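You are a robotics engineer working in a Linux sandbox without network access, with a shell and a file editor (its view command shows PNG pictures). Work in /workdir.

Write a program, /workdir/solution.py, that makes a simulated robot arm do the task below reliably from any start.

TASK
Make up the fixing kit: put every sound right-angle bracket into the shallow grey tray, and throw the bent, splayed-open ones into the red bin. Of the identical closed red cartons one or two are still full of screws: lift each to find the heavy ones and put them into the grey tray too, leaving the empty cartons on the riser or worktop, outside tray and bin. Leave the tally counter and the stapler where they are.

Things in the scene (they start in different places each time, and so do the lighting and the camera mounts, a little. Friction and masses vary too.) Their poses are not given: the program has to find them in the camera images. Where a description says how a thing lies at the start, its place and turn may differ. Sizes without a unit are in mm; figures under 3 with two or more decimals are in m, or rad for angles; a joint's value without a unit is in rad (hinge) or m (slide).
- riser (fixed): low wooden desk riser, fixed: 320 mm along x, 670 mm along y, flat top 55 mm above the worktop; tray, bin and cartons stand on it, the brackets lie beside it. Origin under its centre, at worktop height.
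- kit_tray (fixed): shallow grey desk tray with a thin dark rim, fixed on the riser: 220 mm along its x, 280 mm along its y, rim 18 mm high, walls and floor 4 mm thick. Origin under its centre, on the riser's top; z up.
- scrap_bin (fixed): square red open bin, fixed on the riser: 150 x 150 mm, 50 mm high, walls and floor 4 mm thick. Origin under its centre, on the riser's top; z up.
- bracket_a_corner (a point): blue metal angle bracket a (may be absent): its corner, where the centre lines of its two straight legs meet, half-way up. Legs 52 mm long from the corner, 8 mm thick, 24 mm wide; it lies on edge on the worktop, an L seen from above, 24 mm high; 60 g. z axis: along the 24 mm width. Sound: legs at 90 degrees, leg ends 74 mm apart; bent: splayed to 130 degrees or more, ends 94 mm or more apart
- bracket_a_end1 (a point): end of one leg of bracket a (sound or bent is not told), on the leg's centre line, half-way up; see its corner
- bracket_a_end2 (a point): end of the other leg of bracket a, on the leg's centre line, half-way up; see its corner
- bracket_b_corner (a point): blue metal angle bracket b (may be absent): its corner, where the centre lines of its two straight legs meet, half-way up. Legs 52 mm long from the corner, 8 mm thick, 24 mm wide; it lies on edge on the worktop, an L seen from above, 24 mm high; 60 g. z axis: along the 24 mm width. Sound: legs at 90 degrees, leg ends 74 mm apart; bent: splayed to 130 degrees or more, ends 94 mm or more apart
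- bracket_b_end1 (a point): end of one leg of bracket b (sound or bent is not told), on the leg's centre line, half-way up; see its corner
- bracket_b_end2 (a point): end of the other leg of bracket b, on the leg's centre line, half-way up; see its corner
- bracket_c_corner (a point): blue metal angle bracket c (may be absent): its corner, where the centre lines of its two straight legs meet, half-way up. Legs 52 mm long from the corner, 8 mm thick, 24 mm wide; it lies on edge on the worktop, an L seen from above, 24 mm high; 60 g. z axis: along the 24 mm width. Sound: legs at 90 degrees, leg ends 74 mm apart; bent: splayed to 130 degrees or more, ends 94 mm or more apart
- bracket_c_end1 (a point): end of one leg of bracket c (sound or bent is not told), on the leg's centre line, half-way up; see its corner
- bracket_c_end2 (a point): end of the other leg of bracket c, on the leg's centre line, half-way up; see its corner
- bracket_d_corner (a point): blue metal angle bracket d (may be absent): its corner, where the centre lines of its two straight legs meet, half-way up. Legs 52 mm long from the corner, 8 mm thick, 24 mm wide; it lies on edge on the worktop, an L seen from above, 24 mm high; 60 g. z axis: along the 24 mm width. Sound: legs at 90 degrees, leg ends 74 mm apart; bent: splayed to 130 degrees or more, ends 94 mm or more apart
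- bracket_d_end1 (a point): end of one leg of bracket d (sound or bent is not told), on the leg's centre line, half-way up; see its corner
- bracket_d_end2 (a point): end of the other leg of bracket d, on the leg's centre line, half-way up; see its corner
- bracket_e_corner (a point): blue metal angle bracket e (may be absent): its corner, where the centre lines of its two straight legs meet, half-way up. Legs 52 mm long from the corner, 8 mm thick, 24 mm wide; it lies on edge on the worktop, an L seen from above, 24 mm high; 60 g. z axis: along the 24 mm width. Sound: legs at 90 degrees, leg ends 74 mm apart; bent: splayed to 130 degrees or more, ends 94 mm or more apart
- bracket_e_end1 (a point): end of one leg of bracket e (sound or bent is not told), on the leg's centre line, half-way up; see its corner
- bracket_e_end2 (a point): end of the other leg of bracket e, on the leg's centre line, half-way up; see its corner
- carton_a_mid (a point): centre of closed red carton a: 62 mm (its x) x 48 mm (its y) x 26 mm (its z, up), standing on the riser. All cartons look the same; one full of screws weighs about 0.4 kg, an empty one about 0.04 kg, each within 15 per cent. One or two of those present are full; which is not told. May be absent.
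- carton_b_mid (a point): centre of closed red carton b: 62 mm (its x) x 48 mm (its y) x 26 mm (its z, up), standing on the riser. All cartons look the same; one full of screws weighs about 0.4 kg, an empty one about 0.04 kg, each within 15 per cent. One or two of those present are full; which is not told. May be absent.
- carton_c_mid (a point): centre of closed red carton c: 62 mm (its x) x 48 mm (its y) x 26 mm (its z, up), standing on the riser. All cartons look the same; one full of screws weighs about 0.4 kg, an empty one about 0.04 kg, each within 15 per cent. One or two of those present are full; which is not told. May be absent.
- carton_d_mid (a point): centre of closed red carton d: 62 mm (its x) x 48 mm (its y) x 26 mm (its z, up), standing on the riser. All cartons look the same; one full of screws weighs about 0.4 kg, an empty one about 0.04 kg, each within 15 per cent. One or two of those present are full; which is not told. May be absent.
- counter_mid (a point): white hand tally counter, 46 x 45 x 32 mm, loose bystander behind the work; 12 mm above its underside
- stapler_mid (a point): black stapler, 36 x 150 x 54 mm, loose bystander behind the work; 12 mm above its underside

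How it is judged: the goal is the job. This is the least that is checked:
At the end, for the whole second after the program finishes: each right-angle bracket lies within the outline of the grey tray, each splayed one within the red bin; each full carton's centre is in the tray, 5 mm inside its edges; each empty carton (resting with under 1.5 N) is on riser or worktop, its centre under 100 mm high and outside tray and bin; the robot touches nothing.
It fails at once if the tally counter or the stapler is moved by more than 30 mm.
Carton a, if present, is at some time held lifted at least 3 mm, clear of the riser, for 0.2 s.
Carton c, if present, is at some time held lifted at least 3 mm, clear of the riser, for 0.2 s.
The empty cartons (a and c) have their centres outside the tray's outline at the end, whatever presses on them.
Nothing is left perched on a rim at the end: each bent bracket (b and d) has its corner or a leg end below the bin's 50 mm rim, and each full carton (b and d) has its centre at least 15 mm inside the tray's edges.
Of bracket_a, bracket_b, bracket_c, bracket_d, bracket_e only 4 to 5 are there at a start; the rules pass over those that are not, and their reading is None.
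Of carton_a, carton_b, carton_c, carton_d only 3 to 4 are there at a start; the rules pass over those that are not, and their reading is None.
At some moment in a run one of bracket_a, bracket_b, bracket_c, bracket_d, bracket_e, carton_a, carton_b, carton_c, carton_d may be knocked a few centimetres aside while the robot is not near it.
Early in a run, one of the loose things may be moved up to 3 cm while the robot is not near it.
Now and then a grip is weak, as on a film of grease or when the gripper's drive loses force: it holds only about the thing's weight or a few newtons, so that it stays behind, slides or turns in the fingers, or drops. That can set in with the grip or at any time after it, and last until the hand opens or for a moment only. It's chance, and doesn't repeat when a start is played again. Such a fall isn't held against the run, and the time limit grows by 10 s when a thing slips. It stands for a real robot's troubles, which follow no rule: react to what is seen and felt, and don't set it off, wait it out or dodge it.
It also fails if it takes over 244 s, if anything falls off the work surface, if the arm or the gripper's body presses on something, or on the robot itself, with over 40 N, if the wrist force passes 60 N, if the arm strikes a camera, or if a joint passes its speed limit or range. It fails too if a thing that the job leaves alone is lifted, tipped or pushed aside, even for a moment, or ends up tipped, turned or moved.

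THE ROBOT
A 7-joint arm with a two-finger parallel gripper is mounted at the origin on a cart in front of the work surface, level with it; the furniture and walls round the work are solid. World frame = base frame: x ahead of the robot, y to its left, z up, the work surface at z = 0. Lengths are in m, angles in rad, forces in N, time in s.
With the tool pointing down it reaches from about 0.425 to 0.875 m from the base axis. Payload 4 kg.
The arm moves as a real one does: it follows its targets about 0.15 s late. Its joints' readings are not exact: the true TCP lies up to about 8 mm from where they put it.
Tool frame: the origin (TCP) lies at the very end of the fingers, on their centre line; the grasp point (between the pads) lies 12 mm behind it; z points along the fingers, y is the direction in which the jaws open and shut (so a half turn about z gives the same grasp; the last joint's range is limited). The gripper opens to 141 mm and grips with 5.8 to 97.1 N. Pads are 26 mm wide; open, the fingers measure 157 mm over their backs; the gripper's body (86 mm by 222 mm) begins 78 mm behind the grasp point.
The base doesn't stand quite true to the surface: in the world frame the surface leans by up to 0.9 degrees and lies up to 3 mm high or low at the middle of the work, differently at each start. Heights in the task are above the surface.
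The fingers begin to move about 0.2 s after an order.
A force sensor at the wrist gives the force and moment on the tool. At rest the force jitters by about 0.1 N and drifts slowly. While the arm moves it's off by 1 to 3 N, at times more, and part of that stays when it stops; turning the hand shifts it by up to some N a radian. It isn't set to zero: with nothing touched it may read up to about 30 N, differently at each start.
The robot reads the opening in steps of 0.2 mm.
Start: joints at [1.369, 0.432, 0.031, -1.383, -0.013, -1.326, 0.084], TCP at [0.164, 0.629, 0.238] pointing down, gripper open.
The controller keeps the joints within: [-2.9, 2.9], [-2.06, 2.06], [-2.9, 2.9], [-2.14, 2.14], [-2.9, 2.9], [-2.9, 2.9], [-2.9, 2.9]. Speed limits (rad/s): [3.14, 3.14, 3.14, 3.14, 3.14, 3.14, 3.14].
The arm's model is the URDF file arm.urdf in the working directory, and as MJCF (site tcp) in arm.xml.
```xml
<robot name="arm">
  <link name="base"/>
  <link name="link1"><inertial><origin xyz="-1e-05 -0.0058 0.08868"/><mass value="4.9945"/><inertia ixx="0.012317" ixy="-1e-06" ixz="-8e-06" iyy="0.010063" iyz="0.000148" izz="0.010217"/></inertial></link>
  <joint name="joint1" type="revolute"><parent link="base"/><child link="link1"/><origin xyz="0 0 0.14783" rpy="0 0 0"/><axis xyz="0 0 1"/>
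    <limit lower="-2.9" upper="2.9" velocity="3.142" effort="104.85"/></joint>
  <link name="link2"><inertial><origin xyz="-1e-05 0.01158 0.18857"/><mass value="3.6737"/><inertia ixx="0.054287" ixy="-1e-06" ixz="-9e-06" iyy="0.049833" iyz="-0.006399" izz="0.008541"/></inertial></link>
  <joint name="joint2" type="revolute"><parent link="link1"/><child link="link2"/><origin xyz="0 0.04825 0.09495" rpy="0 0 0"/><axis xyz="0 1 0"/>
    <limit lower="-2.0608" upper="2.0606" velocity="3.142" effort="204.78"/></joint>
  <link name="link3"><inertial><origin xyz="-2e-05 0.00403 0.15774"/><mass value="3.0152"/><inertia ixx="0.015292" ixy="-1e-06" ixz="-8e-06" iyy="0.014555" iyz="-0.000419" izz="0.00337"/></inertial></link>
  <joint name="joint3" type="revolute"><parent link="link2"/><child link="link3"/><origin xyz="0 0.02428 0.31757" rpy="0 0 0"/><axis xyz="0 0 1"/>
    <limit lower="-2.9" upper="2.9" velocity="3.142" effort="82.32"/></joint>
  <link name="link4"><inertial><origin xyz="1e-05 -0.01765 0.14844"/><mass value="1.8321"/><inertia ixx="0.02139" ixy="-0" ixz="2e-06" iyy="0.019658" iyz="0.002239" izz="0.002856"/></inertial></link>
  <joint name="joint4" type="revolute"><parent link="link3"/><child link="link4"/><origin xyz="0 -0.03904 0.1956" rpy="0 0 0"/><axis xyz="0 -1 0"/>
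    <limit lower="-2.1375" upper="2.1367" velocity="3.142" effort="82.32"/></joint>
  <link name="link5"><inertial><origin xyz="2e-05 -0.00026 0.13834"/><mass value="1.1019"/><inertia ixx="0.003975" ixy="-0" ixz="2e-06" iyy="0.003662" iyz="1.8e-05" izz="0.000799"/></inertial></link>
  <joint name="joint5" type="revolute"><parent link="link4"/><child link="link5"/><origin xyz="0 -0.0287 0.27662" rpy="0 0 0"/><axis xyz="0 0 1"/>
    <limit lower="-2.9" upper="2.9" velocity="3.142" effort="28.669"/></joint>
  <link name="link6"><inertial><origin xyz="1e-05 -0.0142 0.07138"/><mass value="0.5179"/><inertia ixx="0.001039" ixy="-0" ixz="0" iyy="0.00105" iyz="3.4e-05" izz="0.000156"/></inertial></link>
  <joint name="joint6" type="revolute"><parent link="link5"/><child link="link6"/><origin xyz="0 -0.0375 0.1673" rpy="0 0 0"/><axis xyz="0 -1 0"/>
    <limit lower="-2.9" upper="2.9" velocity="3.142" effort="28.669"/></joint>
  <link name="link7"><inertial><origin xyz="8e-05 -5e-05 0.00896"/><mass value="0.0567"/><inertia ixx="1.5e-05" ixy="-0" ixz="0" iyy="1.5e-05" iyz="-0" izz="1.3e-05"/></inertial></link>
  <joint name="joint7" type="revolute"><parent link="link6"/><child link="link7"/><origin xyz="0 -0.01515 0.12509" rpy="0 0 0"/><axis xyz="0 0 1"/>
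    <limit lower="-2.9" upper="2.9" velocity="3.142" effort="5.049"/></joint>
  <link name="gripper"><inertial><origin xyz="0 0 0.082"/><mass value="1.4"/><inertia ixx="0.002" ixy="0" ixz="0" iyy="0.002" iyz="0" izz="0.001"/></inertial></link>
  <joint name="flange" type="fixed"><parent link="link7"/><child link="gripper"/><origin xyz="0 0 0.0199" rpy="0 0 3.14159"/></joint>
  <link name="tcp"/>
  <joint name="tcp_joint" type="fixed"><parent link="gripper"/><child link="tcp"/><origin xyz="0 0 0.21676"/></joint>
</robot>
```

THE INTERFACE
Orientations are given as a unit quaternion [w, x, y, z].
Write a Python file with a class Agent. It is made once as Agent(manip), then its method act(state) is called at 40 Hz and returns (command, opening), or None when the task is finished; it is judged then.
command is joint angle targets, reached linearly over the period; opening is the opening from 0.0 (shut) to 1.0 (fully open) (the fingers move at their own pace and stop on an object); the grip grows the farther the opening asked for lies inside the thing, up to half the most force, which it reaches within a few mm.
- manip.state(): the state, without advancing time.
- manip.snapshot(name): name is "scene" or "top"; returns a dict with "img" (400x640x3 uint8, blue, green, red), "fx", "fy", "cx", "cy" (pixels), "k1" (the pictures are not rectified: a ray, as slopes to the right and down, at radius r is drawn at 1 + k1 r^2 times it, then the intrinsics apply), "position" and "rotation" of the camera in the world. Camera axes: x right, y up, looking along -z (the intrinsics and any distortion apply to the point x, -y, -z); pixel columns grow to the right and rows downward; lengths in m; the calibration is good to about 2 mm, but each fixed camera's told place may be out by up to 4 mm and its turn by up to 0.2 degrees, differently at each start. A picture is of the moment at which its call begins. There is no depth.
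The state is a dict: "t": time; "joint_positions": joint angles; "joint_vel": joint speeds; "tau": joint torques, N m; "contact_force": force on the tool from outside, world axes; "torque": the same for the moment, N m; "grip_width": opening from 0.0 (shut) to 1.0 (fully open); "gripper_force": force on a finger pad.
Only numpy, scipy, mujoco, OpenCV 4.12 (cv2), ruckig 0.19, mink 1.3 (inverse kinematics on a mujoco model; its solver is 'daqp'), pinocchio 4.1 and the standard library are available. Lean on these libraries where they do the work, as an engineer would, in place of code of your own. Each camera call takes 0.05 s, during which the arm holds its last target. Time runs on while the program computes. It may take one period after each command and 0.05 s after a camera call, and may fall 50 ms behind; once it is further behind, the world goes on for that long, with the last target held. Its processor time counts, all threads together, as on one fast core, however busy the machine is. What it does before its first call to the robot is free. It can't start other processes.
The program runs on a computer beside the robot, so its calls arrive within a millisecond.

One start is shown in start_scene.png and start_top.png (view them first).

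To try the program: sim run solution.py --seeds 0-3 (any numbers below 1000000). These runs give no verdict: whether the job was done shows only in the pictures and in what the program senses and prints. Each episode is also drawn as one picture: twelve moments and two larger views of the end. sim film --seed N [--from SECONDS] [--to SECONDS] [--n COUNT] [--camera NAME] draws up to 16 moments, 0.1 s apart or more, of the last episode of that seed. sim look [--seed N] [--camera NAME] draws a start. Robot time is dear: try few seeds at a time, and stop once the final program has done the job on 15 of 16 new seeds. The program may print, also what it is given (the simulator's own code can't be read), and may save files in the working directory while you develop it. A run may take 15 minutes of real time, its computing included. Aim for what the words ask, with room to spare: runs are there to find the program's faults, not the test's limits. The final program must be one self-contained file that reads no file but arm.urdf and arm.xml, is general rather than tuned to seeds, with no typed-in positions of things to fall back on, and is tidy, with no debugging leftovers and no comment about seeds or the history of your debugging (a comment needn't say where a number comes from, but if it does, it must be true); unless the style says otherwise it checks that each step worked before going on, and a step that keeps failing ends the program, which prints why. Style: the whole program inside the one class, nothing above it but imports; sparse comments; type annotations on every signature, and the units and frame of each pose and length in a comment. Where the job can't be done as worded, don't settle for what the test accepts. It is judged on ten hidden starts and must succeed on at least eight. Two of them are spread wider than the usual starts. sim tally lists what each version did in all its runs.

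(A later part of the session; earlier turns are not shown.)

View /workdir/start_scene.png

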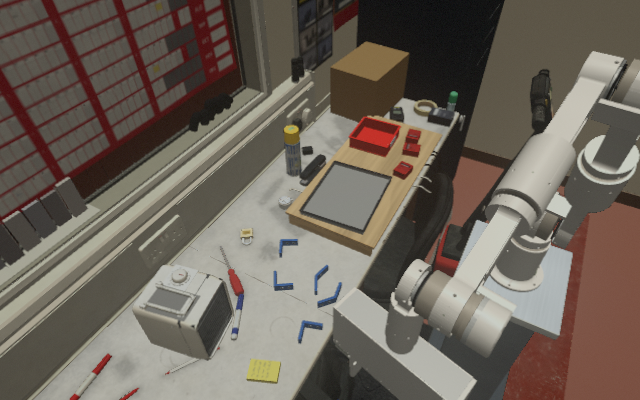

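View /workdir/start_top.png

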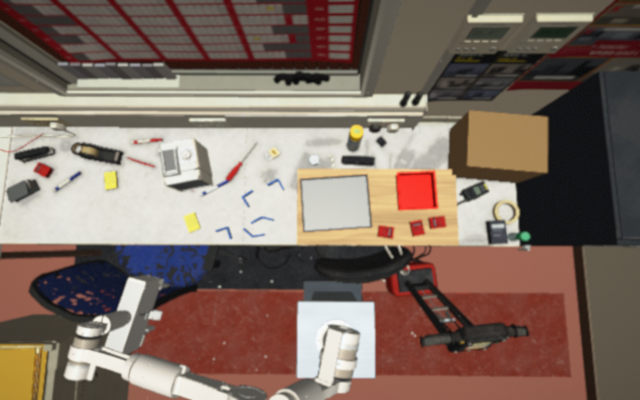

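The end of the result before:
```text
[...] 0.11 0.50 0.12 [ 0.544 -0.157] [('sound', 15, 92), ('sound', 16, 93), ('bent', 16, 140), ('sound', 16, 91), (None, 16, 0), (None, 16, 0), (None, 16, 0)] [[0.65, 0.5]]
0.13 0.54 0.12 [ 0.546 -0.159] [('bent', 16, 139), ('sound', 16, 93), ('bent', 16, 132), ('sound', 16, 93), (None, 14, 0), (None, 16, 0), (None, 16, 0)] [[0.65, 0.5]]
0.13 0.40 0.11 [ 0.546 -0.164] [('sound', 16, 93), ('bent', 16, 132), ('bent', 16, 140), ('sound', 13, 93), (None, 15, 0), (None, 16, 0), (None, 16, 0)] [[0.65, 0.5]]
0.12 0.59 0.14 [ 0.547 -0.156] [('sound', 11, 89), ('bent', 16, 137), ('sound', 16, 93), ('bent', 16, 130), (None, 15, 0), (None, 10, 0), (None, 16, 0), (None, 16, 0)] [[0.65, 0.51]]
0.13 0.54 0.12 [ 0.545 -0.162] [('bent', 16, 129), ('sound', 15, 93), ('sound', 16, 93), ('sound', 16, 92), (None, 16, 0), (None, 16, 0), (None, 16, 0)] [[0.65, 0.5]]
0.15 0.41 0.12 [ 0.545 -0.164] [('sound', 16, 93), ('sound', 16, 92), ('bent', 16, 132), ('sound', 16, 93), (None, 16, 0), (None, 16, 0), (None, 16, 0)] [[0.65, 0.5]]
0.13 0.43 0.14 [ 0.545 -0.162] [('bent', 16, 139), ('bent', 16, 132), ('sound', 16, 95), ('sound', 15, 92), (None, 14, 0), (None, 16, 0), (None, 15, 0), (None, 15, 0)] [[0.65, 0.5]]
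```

View /workdir/o0.png

View /workdir/o1.png

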